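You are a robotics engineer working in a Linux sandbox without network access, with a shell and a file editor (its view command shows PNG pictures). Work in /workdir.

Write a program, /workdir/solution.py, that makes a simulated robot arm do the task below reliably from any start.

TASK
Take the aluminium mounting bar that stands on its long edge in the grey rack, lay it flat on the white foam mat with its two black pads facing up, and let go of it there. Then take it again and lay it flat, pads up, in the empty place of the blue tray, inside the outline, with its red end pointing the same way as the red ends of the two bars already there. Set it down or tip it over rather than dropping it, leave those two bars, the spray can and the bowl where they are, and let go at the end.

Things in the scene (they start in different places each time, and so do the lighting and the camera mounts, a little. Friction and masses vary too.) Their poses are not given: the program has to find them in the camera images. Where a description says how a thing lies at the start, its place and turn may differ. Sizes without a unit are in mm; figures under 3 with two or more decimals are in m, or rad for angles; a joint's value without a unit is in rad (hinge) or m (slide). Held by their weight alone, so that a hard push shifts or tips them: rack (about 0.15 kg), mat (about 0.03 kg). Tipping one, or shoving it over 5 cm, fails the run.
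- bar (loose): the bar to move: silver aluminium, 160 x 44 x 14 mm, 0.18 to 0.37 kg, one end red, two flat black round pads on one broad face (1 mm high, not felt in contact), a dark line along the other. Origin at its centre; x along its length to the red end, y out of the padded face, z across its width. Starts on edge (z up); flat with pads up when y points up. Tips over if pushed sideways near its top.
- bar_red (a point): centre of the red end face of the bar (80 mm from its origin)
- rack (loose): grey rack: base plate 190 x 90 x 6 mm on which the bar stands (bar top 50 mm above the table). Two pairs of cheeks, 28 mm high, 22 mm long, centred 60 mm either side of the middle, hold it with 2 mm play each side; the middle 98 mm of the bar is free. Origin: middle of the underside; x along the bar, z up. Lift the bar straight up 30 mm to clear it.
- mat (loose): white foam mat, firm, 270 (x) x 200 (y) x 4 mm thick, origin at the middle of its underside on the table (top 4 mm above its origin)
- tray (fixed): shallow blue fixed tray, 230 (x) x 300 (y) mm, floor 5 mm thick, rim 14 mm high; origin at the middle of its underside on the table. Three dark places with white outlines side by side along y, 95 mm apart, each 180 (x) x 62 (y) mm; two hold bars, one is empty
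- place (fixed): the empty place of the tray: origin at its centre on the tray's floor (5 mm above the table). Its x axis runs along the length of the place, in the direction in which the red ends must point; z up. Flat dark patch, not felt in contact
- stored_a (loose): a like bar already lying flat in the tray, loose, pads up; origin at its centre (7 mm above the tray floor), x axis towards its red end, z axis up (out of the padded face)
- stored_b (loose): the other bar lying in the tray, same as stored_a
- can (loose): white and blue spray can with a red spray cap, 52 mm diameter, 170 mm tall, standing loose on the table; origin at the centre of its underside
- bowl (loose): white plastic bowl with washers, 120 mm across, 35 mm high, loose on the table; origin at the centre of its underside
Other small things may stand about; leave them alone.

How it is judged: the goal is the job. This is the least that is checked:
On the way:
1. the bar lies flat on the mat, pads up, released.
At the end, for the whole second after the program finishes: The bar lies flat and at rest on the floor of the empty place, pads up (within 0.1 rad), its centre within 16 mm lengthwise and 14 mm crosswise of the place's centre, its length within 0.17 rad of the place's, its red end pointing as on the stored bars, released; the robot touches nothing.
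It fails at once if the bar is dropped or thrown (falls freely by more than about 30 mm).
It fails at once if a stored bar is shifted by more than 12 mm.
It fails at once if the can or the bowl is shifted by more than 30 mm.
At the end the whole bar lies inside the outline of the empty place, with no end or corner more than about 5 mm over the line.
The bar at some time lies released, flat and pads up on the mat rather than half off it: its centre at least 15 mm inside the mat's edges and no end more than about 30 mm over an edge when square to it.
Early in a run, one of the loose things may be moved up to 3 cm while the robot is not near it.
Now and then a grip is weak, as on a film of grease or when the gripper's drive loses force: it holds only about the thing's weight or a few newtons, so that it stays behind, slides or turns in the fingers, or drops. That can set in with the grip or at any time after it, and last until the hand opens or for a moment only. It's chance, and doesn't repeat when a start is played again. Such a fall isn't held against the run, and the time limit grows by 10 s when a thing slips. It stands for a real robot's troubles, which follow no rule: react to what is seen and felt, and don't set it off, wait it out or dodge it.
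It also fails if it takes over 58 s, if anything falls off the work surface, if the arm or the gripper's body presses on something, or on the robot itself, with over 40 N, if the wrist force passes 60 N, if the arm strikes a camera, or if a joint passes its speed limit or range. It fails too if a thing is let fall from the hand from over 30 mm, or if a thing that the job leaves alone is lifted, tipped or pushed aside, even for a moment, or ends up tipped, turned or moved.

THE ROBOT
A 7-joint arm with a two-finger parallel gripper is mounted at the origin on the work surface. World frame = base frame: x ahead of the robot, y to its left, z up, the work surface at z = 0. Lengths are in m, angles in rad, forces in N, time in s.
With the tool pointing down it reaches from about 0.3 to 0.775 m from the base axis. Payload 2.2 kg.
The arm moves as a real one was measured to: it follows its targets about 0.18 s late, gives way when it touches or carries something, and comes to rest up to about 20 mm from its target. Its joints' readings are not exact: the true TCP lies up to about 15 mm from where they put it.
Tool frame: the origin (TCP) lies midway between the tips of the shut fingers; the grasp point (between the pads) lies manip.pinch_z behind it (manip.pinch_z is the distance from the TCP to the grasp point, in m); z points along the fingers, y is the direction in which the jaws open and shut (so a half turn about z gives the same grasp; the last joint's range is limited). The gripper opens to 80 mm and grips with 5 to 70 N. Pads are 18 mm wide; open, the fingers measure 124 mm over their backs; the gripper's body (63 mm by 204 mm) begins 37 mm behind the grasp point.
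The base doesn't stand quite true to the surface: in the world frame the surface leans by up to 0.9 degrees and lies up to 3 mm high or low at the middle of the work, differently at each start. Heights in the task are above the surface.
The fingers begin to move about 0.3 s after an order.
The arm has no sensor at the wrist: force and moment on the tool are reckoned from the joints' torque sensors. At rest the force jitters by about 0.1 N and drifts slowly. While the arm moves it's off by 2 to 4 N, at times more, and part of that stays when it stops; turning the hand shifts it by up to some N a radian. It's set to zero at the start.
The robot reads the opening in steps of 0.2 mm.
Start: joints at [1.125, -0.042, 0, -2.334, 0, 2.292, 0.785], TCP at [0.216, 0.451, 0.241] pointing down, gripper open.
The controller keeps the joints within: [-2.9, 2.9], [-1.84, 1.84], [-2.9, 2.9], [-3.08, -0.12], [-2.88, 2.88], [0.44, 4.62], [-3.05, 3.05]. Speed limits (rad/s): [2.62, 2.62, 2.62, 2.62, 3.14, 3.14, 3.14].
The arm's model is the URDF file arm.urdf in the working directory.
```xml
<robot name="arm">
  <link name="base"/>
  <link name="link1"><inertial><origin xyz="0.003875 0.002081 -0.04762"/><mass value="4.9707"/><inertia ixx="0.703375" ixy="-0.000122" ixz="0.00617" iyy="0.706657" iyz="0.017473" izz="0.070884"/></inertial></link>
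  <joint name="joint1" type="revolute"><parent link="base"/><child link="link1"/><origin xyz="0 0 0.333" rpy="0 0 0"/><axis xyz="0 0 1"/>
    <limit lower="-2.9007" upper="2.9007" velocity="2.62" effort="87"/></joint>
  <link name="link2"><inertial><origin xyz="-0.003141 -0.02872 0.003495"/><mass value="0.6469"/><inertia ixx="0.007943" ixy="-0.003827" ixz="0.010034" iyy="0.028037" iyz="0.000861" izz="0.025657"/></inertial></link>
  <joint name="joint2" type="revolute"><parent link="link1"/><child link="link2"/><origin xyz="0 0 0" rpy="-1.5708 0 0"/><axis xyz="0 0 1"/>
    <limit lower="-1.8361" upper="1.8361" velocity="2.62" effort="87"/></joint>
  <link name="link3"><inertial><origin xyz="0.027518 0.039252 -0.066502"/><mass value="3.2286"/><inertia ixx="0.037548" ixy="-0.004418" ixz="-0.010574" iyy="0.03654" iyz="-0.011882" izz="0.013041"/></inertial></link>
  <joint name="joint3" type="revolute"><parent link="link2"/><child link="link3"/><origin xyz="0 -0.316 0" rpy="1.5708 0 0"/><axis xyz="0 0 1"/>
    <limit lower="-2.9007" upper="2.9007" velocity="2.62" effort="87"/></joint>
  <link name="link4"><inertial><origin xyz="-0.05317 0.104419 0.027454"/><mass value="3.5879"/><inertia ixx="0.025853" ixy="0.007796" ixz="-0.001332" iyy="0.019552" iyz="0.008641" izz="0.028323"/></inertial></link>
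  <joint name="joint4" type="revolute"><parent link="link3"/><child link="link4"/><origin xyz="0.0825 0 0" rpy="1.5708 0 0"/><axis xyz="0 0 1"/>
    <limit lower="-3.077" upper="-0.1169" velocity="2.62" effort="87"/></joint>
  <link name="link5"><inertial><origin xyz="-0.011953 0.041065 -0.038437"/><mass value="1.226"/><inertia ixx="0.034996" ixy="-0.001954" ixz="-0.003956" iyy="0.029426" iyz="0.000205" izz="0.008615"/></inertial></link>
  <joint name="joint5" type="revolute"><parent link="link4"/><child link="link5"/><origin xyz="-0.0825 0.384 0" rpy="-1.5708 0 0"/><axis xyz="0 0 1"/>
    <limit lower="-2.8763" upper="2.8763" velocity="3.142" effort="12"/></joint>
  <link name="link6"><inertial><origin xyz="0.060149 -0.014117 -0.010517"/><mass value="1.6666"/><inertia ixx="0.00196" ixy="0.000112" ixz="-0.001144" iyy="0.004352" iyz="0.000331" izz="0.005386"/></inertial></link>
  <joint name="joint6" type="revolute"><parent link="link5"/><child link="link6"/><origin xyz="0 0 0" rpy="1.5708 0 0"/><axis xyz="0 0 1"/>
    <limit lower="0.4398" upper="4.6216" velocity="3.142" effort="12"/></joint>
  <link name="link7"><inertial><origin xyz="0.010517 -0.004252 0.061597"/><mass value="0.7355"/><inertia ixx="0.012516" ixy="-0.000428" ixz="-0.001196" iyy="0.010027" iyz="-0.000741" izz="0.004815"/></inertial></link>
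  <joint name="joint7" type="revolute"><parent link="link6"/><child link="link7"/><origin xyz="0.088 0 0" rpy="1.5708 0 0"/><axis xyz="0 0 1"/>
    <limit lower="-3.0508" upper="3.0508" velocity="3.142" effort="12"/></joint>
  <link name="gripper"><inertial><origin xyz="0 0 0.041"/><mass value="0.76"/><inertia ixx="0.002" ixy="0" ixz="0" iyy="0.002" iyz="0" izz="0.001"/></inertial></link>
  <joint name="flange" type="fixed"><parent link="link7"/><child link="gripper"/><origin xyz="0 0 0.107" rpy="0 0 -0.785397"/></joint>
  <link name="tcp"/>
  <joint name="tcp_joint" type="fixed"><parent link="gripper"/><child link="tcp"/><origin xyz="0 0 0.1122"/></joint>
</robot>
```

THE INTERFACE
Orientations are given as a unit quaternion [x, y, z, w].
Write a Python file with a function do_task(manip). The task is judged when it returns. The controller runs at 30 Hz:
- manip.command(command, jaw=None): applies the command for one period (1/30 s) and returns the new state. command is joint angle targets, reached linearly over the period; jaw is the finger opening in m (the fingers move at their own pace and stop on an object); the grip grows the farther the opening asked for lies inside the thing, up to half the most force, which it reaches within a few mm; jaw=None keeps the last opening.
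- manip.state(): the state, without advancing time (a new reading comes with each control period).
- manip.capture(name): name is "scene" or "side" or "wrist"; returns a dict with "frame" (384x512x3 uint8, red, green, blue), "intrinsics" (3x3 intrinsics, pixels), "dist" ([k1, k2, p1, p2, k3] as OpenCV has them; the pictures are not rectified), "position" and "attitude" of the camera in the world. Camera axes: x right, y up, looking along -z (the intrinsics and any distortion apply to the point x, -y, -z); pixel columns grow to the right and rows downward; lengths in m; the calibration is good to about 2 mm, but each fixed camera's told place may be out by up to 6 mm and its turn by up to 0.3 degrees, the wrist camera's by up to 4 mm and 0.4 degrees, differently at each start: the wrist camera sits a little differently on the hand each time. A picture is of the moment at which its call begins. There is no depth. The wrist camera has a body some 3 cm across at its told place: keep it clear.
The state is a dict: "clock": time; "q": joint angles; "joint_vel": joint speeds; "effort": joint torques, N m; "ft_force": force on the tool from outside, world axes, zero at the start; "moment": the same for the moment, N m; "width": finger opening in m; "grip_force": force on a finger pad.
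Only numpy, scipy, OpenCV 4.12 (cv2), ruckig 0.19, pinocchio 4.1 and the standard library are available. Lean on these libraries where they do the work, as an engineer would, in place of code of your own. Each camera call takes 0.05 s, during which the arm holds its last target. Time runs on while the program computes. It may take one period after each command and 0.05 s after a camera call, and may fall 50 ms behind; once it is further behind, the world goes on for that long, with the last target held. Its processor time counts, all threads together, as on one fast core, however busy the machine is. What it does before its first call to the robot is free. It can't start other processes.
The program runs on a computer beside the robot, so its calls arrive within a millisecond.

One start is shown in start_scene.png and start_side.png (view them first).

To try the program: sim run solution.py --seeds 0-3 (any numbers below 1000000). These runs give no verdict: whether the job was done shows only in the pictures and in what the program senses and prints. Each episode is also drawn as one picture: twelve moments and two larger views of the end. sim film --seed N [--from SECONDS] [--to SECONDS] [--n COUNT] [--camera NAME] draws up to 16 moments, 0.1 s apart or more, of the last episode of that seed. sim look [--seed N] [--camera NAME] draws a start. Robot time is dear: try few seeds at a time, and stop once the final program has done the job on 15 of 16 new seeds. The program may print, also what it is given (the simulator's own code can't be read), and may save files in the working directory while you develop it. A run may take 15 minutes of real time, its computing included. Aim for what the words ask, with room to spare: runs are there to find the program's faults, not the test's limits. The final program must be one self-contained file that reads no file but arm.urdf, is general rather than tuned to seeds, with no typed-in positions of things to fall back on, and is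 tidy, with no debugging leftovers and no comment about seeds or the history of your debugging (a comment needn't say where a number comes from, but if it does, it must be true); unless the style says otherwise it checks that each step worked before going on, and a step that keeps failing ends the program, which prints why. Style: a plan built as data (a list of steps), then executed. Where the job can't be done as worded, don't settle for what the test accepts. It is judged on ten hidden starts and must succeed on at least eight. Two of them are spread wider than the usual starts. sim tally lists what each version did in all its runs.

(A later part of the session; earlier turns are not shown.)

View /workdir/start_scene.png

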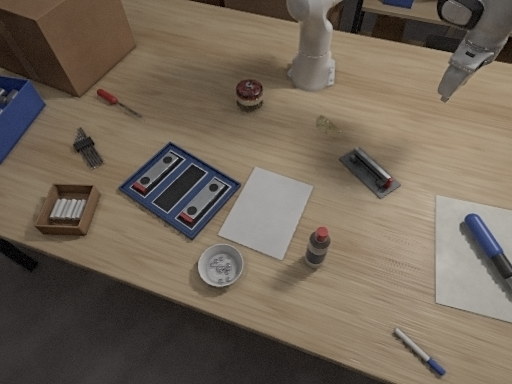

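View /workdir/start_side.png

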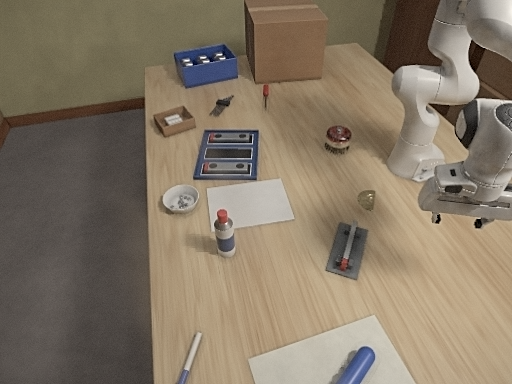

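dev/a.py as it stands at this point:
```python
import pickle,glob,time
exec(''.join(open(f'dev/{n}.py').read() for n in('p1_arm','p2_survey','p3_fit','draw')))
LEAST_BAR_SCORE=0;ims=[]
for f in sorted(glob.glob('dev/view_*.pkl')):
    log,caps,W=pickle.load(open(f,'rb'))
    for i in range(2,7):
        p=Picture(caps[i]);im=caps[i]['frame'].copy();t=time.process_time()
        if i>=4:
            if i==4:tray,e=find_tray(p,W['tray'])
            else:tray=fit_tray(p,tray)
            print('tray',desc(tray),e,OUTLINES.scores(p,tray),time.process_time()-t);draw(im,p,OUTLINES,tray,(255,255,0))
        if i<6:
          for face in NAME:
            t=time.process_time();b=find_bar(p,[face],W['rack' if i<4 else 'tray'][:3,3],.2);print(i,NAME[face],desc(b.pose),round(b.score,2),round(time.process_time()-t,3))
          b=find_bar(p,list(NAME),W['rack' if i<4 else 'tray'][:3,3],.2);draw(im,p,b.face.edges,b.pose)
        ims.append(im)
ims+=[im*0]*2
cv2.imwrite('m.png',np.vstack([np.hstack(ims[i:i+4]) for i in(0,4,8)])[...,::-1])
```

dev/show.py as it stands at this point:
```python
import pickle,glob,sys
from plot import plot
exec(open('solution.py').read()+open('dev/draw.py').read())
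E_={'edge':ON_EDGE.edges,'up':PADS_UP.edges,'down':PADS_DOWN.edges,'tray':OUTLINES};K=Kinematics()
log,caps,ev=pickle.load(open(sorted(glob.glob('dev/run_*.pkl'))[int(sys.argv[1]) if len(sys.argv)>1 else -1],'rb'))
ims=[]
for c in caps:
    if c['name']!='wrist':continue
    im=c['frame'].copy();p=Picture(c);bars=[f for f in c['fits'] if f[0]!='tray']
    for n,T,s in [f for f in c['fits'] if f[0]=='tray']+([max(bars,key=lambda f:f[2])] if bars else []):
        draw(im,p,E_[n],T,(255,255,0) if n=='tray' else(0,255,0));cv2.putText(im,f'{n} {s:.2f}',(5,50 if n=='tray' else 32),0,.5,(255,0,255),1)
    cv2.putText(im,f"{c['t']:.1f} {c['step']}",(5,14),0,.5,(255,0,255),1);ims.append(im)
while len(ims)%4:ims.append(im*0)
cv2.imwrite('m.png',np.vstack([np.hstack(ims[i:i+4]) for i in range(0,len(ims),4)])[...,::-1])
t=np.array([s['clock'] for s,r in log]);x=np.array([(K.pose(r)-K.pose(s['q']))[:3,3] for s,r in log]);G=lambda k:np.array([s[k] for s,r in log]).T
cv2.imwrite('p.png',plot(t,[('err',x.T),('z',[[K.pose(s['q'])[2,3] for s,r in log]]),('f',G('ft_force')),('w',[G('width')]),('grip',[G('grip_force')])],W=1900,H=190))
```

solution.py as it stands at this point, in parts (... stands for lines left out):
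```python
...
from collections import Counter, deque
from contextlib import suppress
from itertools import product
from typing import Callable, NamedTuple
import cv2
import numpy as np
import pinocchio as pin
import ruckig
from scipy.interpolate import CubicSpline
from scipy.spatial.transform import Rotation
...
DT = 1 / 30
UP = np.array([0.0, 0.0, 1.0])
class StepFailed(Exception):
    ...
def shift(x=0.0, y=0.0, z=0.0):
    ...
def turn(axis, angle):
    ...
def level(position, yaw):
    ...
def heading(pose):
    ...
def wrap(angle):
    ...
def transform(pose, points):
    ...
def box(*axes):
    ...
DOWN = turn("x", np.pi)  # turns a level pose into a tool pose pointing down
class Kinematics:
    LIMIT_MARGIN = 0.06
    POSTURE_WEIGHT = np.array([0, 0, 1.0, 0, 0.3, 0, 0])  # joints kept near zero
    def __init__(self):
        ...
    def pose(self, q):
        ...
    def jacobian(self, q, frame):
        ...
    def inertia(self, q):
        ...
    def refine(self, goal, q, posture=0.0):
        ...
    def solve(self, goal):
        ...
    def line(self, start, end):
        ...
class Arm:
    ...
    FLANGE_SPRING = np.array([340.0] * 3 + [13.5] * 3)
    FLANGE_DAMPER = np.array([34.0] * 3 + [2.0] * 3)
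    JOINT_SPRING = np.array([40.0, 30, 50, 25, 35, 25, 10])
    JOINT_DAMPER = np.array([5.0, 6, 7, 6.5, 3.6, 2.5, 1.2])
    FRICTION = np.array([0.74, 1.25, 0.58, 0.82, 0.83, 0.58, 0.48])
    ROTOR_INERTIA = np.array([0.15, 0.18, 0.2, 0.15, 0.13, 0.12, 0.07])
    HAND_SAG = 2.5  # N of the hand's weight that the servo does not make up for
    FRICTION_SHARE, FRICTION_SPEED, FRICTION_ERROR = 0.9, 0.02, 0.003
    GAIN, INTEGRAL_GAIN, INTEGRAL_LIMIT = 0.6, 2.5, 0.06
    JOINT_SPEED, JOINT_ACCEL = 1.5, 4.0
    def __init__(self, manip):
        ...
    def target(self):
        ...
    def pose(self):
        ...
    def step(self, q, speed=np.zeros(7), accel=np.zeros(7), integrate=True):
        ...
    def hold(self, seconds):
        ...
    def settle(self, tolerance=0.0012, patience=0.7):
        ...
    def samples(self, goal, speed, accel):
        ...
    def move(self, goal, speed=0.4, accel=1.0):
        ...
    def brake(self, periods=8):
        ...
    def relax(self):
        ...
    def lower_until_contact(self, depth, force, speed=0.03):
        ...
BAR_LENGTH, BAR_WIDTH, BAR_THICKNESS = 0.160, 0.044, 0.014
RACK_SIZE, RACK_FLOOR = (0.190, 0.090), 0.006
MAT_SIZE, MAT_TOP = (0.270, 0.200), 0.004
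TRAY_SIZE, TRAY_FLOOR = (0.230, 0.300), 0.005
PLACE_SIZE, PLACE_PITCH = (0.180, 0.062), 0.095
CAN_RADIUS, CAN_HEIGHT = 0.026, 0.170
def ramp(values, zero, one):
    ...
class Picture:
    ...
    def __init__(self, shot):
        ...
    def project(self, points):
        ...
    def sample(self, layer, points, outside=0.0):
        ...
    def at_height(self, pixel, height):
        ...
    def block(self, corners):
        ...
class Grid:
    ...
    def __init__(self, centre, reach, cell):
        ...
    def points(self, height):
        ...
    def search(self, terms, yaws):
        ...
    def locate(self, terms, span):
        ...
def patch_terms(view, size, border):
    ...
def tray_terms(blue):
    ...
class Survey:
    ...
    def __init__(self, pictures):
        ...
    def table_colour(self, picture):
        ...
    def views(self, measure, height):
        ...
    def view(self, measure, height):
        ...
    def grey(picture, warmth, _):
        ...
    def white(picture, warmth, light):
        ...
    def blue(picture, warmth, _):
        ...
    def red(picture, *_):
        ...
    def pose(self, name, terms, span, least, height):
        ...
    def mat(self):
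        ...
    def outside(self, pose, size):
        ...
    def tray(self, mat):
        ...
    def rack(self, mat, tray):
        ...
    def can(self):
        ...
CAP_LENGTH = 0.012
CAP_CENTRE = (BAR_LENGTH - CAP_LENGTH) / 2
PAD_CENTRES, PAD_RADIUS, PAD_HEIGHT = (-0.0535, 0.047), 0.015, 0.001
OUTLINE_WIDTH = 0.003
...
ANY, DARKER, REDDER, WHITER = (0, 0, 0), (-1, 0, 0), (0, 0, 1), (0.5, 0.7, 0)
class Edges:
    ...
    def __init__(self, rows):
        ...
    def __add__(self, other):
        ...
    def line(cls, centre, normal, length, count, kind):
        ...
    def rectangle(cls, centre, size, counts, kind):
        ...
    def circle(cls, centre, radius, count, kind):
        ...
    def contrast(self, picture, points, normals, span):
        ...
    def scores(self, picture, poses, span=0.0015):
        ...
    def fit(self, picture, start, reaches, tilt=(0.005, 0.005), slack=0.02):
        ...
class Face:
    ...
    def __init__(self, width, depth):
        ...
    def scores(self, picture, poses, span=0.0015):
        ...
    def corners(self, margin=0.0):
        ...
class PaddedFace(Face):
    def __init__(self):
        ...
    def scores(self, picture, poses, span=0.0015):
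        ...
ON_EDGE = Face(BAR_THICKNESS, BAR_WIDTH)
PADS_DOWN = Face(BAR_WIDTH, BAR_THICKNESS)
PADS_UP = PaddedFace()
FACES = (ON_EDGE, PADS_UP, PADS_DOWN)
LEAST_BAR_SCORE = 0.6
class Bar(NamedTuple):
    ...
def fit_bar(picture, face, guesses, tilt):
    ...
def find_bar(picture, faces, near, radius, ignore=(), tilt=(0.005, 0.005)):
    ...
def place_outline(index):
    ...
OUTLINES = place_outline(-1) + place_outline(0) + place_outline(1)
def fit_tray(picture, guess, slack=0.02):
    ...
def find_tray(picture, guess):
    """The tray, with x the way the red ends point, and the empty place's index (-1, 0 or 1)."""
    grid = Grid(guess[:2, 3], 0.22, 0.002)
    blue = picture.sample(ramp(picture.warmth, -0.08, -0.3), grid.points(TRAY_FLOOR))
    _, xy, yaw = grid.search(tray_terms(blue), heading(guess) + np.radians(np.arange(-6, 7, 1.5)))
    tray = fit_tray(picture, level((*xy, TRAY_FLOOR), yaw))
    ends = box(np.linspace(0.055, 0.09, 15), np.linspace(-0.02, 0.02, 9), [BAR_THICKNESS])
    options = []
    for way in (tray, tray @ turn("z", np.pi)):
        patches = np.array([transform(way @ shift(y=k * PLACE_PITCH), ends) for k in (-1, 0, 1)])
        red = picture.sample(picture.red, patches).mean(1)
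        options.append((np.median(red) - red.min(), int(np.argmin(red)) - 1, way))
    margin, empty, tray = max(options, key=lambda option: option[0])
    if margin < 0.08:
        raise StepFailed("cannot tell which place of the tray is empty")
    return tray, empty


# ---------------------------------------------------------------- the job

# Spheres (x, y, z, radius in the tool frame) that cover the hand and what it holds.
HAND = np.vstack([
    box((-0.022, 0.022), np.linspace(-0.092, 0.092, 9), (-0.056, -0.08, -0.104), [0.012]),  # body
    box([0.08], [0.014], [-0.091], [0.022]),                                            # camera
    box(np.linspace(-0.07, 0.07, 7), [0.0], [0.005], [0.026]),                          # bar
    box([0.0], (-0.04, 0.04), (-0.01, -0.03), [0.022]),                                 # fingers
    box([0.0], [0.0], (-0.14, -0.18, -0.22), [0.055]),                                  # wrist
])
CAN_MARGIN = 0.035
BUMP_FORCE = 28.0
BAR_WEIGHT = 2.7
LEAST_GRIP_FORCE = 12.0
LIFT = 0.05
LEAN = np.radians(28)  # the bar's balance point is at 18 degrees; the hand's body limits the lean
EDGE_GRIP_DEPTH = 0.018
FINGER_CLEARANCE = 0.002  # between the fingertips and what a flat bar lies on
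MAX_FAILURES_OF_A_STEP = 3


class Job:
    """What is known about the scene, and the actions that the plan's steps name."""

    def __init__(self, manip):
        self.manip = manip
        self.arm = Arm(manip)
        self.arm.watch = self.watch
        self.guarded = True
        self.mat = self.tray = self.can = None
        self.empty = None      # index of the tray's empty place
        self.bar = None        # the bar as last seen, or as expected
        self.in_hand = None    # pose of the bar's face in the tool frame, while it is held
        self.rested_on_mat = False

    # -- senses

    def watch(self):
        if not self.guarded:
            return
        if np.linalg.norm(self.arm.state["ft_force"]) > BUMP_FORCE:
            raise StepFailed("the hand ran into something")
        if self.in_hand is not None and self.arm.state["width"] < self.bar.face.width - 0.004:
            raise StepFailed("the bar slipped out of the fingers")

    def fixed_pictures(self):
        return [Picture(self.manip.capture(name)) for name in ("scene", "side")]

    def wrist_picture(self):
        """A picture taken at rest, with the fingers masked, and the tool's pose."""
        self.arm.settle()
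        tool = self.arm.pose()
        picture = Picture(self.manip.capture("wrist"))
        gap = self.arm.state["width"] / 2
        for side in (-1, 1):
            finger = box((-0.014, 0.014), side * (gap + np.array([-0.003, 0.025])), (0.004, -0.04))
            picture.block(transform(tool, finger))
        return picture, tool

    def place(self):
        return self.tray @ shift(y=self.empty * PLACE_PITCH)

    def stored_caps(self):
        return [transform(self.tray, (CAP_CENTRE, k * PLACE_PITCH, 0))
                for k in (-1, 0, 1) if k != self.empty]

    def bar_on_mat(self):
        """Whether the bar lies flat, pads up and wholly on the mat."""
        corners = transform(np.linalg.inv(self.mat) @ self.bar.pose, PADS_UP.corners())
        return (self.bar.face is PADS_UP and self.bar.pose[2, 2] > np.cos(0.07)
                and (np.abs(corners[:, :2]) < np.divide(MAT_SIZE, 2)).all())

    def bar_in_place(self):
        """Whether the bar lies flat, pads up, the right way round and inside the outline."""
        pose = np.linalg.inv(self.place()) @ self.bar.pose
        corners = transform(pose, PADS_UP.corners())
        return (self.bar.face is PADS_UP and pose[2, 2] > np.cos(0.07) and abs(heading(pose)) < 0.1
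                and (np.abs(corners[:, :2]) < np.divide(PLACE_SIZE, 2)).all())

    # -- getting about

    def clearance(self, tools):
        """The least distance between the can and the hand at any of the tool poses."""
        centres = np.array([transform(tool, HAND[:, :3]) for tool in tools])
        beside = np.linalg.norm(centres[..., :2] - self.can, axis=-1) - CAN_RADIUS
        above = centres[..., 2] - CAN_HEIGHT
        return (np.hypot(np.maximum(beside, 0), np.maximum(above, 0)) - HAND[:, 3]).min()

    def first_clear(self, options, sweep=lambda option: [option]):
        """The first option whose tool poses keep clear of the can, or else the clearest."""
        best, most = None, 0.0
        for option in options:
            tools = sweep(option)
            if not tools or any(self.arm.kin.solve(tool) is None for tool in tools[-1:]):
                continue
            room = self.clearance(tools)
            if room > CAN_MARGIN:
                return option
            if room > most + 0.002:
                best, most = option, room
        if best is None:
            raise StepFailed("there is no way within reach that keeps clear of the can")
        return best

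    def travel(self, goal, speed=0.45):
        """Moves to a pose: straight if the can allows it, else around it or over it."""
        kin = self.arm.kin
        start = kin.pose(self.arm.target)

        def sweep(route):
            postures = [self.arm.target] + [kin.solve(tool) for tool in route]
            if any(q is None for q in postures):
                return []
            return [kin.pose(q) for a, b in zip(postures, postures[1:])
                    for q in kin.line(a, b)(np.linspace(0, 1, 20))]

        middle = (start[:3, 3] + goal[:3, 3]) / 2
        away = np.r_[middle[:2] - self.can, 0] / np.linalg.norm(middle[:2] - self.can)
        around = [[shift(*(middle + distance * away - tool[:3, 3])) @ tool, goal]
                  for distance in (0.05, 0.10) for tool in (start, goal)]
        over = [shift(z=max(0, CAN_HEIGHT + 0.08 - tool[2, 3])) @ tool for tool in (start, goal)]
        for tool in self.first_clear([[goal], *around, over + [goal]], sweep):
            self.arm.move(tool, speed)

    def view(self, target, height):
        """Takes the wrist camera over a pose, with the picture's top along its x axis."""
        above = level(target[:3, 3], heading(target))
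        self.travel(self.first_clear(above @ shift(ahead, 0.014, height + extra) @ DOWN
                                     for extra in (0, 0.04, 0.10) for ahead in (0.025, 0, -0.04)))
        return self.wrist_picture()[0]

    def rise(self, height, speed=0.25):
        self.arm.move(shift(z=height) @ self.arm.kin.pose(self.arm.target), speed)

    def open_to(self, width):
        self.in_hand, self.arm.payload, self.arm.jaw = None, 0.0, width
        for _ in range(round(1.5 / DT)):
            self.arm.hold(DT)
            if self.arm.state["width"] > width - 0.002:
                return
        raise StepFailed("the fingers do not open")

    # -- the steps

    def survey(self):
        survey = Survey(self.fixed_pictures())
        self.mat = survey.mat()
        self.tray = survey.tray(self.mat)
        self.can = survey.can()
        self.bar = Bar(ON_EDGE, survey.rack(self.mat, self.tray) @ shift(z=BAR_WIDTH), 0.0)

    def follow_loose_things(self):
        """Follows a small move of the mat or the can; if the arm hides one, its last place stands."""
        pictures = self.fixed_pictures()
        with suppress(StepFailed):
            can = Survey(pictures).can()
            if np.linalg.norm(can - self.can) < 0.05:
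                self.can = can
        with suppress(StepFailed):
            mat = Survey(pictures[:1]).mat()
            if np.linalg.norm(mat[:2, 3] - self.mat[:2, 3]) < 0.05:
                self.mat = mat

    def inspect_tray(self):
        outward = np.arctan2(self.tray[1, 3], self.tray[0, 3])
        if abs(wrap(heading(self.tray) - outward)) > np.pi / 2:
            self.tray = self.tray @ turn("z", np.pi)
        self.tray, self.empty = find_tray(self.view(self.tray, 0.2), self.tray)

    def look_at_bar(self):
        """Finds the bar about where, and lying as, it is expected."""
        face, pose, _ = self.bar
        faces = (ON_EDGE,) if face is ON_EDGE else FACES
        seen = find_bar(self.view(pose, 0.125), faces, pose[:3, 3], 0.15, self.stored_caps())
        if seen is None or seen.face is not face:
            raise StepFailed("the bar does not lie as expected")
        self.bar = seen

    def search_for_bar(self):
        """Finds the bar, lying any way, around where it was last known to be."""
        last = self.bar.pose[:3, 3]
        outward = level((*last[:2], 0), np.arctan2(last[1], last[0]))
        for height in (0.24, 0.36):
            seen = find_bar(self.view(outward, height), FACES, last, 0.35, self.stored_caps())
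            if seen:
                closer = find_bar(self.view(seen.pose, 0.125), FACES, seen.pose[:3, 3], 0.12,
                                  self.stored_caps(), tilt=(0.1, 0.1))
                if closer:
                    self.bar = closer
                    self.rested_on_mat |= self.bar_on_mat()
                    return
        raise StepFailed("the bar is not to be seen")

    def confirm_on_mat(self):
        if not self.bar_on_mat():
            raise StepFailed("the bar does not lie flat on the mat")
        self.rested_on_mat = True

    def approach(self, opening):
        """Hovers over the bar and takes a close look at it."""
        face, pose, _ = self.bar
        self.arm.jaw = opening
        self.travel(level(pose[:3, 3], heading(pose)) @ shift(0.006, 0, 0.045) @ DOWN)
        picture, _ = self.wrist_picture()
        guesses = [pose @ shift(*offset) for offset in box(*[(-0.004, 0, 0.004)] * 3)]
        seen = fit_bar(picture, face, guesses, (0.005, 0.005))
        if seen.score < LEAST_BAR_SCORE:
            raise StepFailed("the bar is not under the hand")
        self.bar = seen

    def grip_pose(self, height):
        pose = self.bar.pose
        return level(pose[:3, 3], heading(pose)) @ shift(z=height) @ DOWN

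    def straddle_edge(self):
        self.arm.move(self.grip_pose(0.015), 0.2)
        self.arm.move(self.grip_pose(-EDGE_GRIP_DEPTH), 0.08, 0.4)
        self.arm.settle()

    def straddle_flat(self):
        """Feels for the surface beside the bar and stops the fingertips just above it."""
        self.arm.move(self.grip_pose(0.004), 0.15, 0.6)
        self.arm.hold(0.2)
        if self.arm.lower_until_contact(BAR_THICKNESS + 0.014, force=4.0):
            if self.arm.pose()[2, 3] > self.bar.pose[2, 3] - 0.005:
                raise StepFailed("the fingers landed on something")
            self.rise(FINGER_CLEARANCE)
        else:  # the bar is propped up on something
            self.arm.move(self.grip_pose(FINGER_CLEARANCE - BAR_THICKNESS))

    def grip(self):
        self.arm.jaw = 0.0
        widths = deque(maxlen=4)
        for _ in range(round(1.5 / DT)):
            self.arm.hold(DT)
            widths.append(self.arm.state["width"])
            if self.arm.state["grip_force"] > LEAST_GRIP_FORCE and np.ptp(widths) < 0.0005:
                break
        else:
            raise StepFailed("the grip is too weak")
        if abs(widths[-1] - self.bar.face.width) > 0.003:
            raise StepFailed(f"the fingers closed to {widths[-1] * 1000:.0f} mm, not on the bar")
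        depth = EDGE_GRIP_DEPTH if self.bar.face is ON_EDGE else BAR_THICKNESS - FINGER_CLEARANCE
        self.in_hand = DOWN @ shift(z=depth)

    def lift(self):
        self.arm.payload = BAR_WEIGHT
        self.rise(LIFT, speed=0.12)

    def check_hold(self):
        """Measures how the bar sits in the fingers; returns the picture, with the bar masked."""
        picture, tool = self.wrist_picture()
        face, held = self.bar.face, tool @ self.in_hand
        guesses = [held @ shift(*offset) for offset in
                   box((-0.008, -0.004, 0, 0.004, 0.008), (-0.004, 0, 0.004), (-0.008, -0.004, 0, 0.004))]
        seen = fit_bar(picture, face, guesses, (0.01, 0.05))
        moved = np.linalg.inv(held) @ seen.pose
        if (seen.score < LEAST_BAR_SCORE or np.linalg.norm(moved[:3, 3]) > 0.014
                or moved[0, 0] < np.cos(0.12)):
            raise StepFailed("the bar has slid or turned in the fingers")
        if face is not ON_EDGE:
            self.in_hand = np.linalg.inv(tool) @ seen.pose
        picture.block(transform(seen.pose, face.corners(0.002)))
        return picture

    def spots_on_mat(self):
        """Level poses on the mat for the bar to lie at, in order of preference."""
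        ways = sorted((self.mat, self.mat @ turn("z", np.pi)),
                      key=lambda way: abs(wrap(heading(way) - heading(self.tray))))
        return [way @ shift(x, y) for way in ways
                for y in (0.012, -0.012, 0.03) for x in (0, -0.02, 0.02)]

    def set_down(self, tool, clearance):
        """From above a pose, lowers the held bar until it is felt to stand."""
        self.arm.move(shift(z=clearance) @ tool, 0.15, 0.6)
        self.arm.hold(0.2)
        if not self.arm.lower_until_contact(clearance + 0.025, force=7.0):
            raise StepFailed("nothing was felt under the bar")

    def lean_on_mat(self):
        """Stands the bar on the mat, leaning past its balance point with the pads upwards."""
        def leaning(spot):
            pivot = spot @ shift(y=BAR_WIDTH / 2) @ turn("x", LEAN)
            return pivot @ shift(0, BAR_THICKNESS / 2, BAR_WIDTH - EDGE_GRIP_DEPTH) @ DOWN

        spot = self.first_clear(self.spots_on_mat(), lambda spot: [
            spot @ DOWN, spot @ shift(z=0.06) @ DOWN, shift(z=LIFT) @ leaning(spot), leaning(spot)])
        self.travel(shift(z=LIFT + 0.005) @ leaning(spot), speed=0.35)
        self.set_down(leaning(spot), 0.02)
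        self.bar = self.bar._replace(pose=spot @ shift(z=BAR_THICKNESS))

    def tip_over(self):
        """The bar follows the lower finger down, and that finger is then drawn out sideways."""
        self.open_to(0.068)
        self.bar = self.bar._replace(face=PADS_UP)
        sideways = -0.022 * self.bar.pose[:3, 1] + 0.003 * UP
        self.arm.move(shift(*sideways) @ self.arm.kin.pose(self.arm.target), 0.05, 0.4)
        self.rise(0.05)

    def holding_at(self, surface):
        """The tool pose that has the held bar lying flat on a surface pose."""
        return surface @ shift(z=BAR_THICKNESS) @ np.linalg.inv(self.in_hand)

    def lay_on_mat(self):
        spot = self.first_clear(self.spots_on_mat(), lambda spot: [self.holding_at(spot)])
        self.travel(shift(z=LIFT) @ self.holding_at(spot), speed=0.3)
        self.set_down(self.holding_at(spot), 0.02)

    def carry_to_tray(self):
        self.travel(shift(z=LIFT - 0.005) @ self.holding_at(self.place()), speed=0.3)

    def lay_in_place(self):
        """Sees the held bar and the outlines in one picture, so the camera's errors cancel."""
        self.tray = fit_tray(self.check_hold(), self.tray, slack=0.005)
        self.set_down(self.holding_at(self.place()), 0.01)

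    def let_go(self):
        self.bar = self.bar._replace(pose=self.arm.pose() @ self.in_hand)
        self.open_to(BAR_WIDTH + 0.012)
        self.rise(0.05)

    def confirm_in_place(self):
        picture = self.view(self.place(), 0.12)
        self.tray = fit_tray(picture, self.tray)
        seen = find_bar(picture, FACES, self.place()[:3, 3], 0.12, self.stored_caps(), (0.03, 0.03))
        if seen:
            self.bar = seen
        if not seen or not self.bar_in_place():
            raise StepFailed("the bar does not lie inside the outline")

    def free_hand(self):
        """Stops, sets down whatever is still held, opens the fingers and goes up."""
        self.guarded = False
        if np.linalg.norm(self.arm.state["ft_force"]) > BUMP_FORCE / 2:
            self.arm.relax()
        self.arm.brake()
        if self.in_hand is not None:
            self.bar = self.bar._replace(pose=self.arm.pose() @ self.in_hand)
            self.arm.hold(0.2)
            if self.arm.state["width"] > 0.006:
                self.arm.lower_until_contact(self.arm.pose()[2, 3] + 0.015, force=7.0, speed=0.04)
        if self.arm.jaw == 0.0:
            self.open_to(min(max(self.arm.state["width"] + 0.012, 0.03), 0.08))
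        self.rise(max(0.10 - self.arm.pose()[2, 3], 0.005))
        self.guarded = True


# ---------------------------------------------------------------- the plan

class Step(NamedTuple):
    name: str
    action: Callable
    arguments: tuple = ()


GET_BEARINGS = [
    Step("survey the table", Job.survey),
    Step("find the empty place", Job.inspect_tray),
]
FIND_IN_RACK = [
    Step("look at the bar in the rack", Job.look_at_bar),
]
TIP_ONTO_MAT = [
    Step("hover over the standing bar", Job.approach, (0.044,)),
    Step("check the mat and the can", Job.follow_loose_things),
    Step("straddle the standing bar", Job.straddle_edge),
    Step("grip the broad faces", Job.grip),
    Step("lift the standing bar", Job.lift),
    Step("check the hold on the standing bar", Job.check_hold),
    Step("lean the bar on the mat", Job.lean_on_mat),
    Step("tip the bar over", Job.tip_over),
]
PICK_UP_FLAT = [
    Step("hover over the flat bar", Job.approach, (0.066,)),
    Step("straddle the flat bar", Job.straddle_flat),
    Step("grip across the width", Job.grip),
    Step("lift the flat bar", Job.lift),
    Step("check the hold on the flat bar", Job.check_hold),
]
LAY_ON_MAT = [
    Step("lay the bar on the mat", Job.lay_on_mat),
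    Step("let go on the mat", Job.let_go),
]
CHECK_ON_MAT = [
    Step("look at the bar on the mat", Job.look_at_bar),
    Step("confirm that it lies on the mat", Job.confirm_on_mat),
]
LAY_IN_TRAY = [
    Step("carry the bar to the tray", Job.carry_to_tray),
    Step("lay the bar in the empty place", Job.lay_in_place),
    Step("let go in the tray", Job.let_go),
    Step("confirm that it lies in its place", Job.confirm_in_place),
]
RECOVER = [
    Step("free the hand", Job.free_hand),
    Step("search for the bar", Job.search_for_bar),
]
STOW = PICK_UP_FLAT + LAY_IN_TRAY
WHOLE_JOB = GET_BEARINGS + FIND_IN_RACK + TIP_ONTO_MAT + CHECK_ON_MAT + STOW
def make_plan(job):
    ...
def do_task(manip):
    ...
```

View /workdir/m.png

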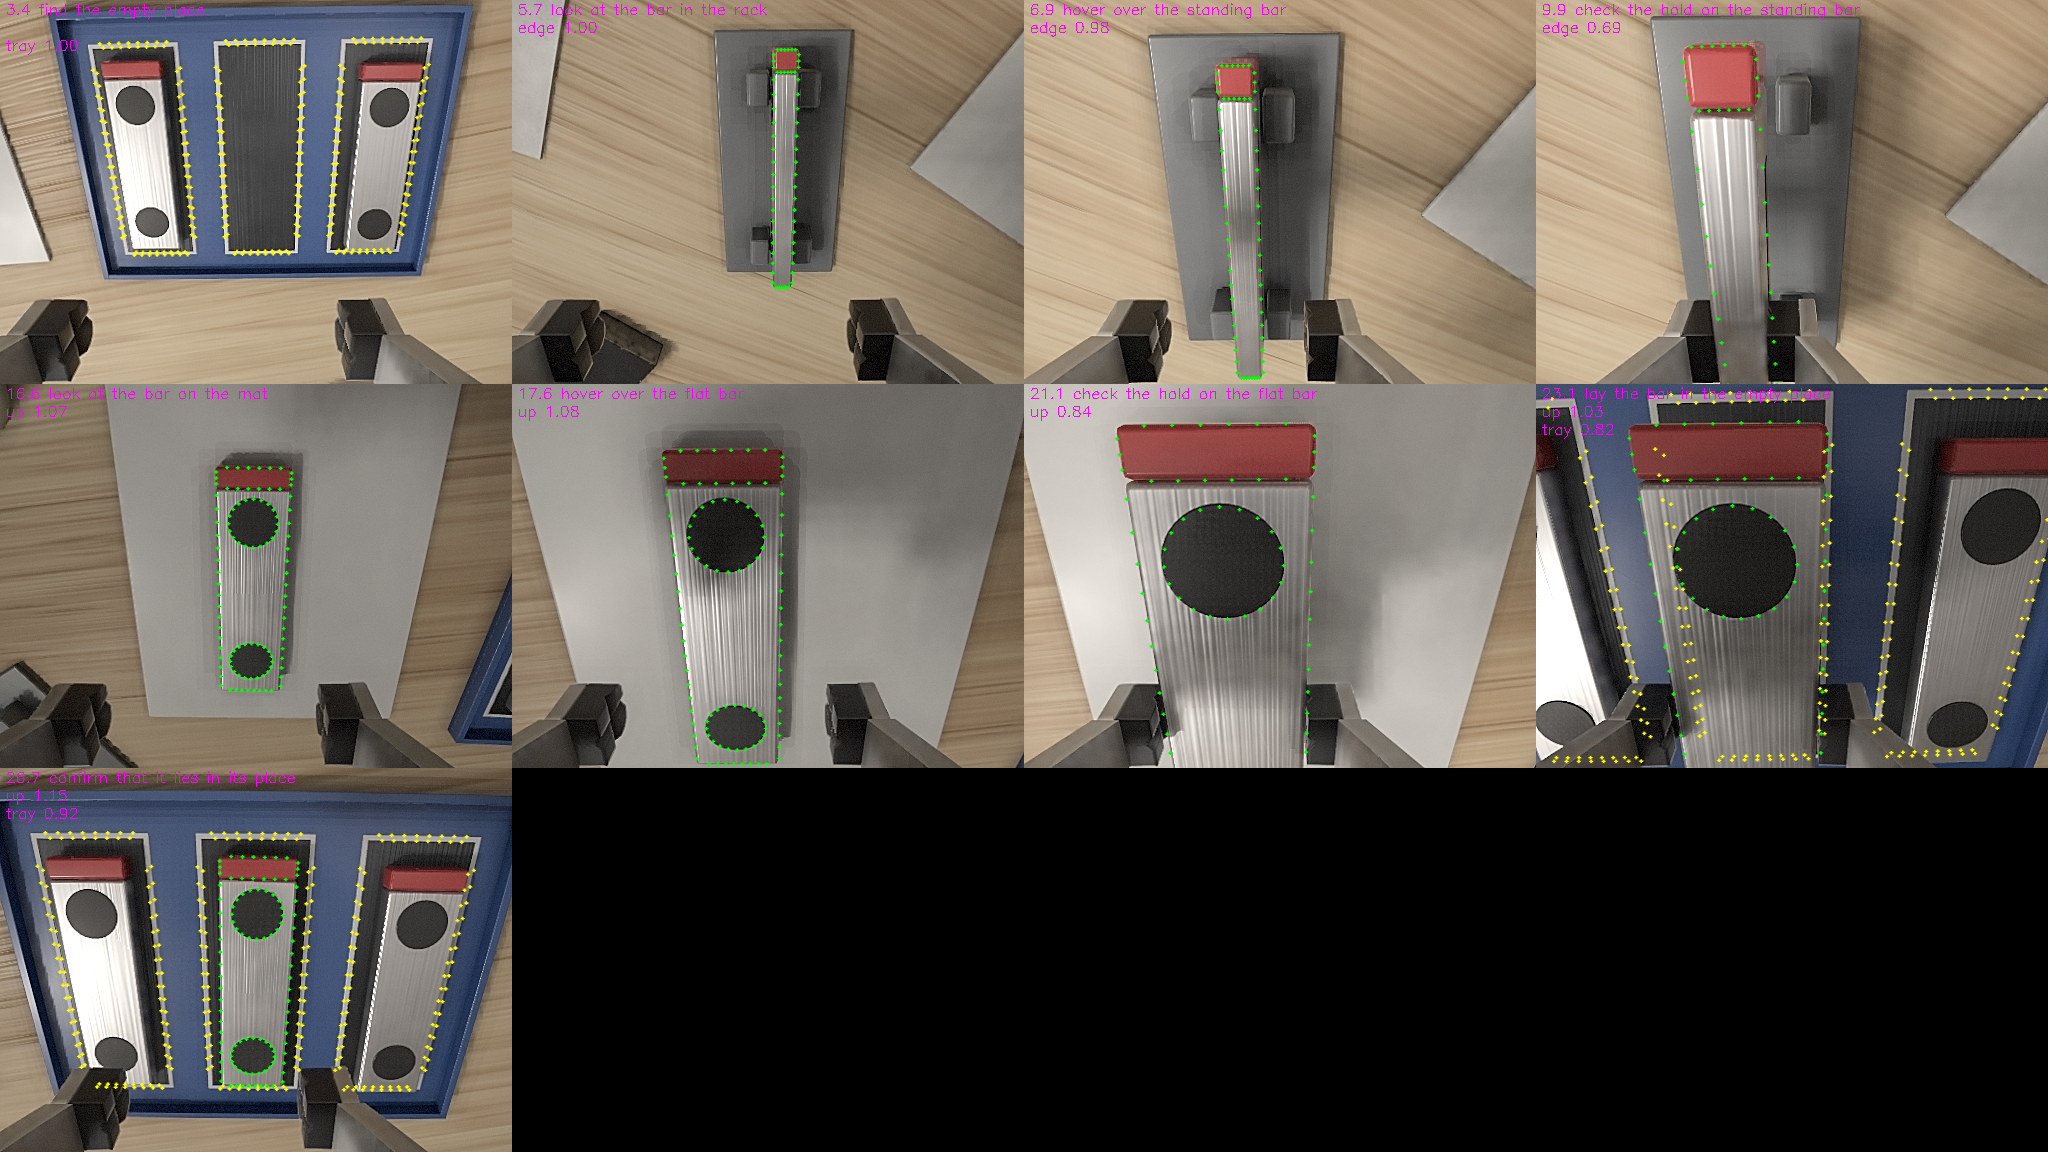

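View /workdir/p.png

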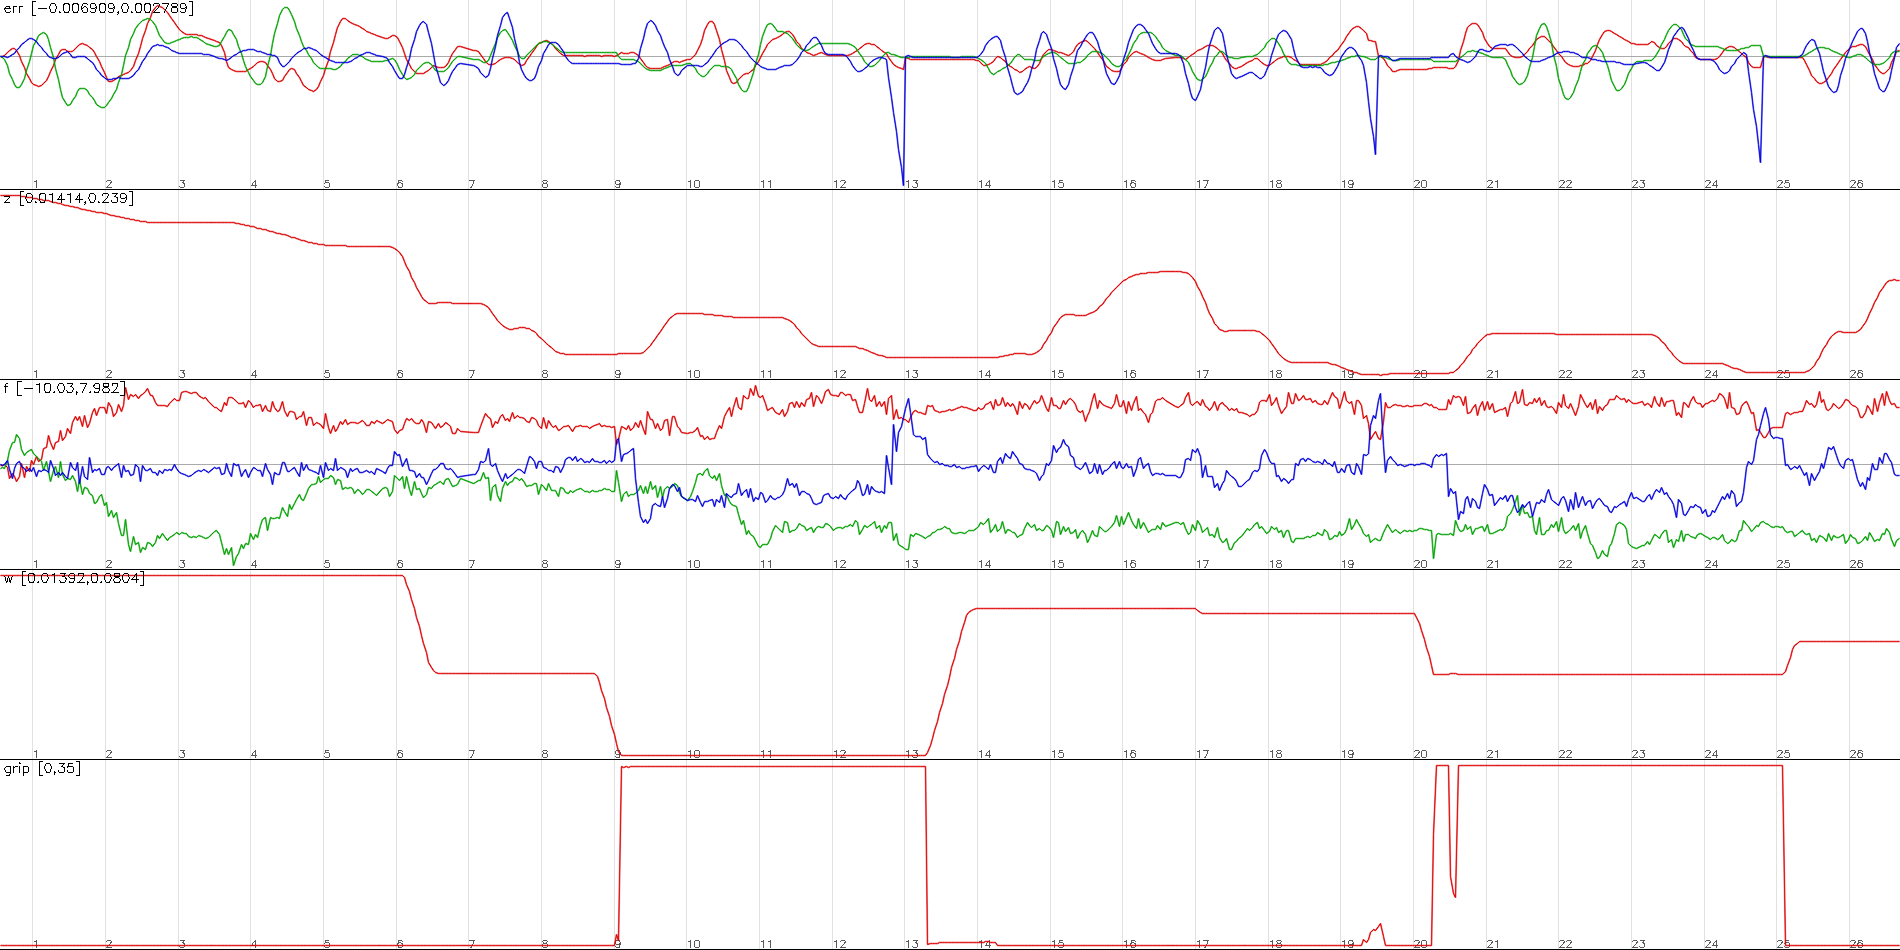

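```bash
cd /workdir; sim film --seed 0 --from 12.8 --to 15.4 --n 12 --camera scene; sim film --seed 0 --from 12.8 --to 15.4 --n 12 --camera wrist
```

```text
picture: /workdir/pics/part_0_0.png
picture: /workdir/pics/part_1_0.png
```

View /workdir/pics/part_1_0.png

View /workdir/pics/film_4_0.png

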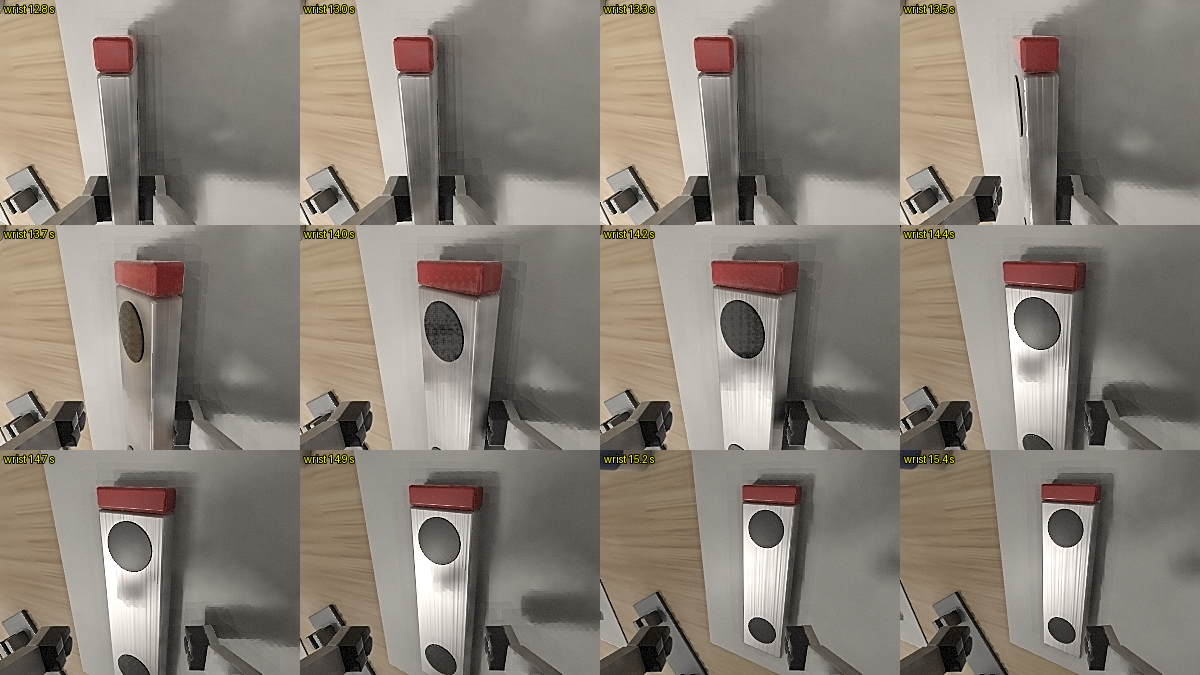

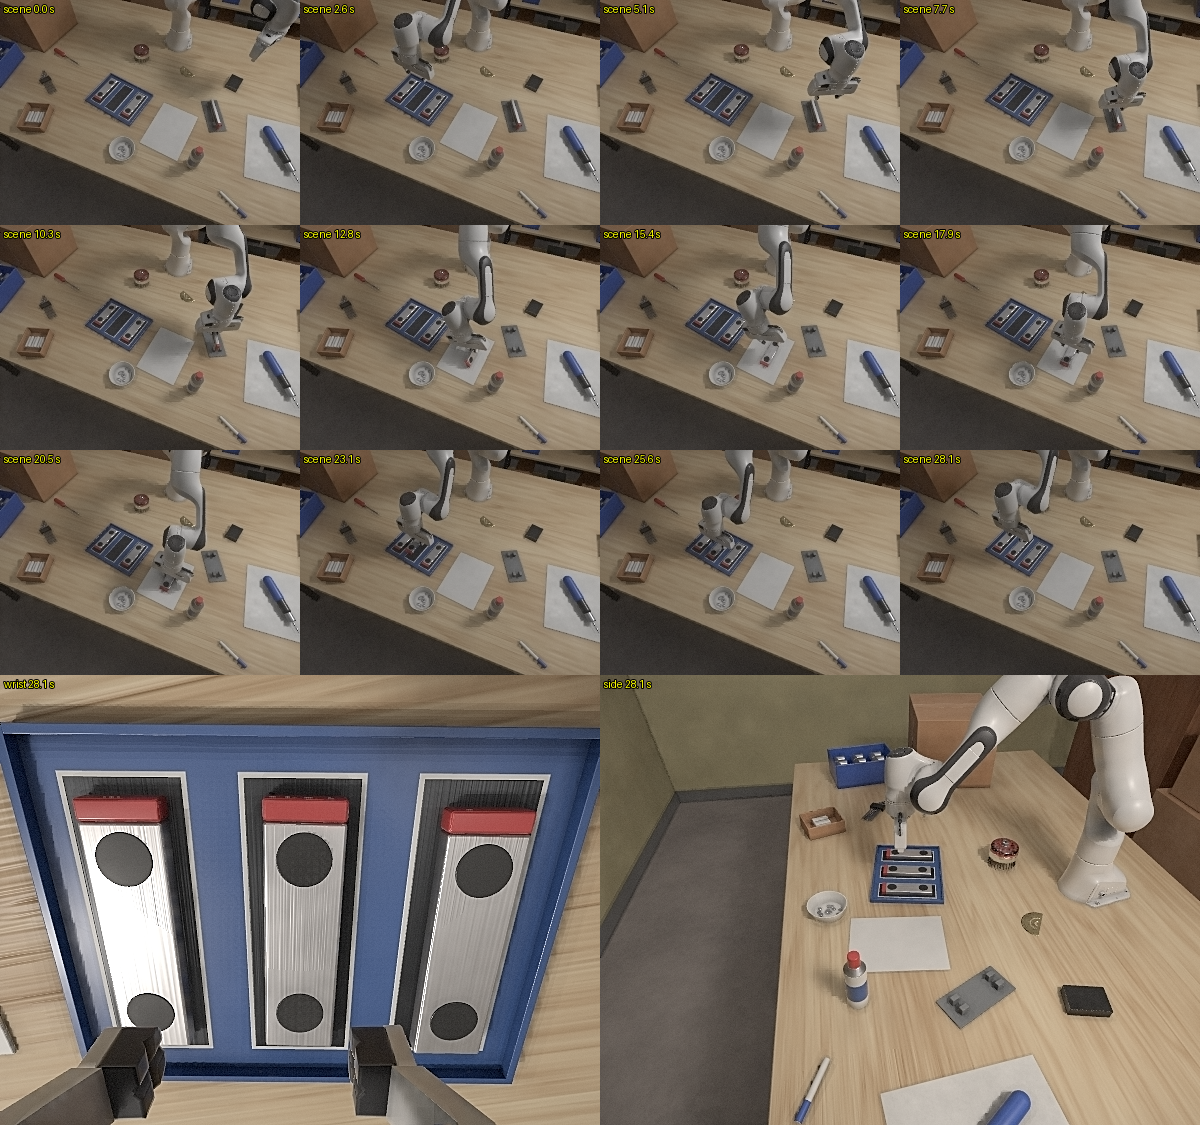

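```bash
cd /workdir; cat > dev/cal.py <<'E'
import pickle,glob
exec(open('solution.py').read())
items=[]
for f in sorted(glob.glob('dev/view_*.pkl')):
    log,caps,W=pickle.load(open(f,'rb'));tray,e=find_tray(Picture(caps[4]),W['tray']);items+=[(caps[4],tray),(caps[5],tray)]
for f in sorted(glob.glob('dev/run_*.pkl')):
    for c in pickle.load(open(f,'rb'))[1]:
        if c['step'].startswith(('find the e','confirm that it lies in')): items+=[(c,T) for n,T,s in c['fits'] if n=='tray']
def off(E,p,T,r=.004):
    o=np.linspace(-r,r,81);P=transform(T,E.points);N=E.normals@T[:3,:3].T
    c,seen=E.contrast(p,P+o[:,None,None]*N,N,.0009);return o[c.argmax(0)]
rows=[]
for c,tray in items:
    p=Picture(c);tray=OUTLINES.fit(p,tray,(.006,.004,.002,.0015,.0015),(.05,.05))
    for k in(-1,0,1):
        near=transform(tray,(CAP_CENTRE,k*.095,0));b=find_bar(p,[PADS_UP],near,.03)
        if not b or b.score<1.05:continue
        L=np.linalg.inv(tray)@b.pose;cam=transform(np.linalg.inv(tray),p.pose[:3,3]);pos=cam+(L[:3,3]-cam)*(.014-cam[2])/(L[2,3]-cam[2])
        T=tray@level(pos,heading(L));r=[L[2,3]]
        for x in PAD_CENTRES:
            E=Edges.circle((x,0,.001),.015,40,DARKER);s=np.linalg.lstsq(np.c_[E.normals[:,:2],np.ones(40)],off(E,p,T),rcond=None)[0];r+=[x+s[0],.015+s[2]]
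        r+=[-.08-np.median(off(PADS_UP.end,p,T)),.08+np.median(off(Edges.line((.08,0),(1,0),.03,9,REDDER),p,T)),.068-np.median(off(Edges.line((.068,0),(-1,0),.03,9,REDDER),p,T)),.022+np.median(off(PADS_UP.sides,p,T,.002))]
        rows.append(r);print((np.array(r)*1e3).round(1))
print((np.median(rows,0)*1e3).round(2))
E
python3 dev/cal.py
```

```text
[ 10.3 -52.9  14.8  46.7  14.9 -83.2  79.8  65.4  21.3]
[ 10.7 -52.7  14.8  46.8  14.9 -82.1  80.   65.9  21.4]
[ 10.7 -53.1  15.2  46.6  15.2 -82.6  78.5  65.7  21.2]
[ 12.3 -52.9  15.2  46.7  15.3 -80.5  79.5  66.1  22.5]
[ 10.  -53.1  15.   46.6  15.1 -82.5  80.1  66.2  21.2]
[  9.7 -53.1  14.8  46.6  15.  -83.9  80.   66.   21.2]
[ 11.1 -53.1  15.   46.3  15.2 -83.2  79.5  66.2  21.2]
[ 10.9 -52.7  14.7  46.9  15.1 -81.1  79.7  65.7  21.4]
[  9.4 -53.   14.7  46.7  15.  -81.6  79.8  65.7  20.9]
[ 11.  -52.8  14.9  46.3  15.2 -79.4  79.   65.2  22.3]
[  9.9 -52.6  14.9  46.4  15.1 -82.4  79.5  65.5  21.3]
[ 10.73 -52.93  14.88  46.62  15.09 -82.35  79.7   65.7   21.28]
```

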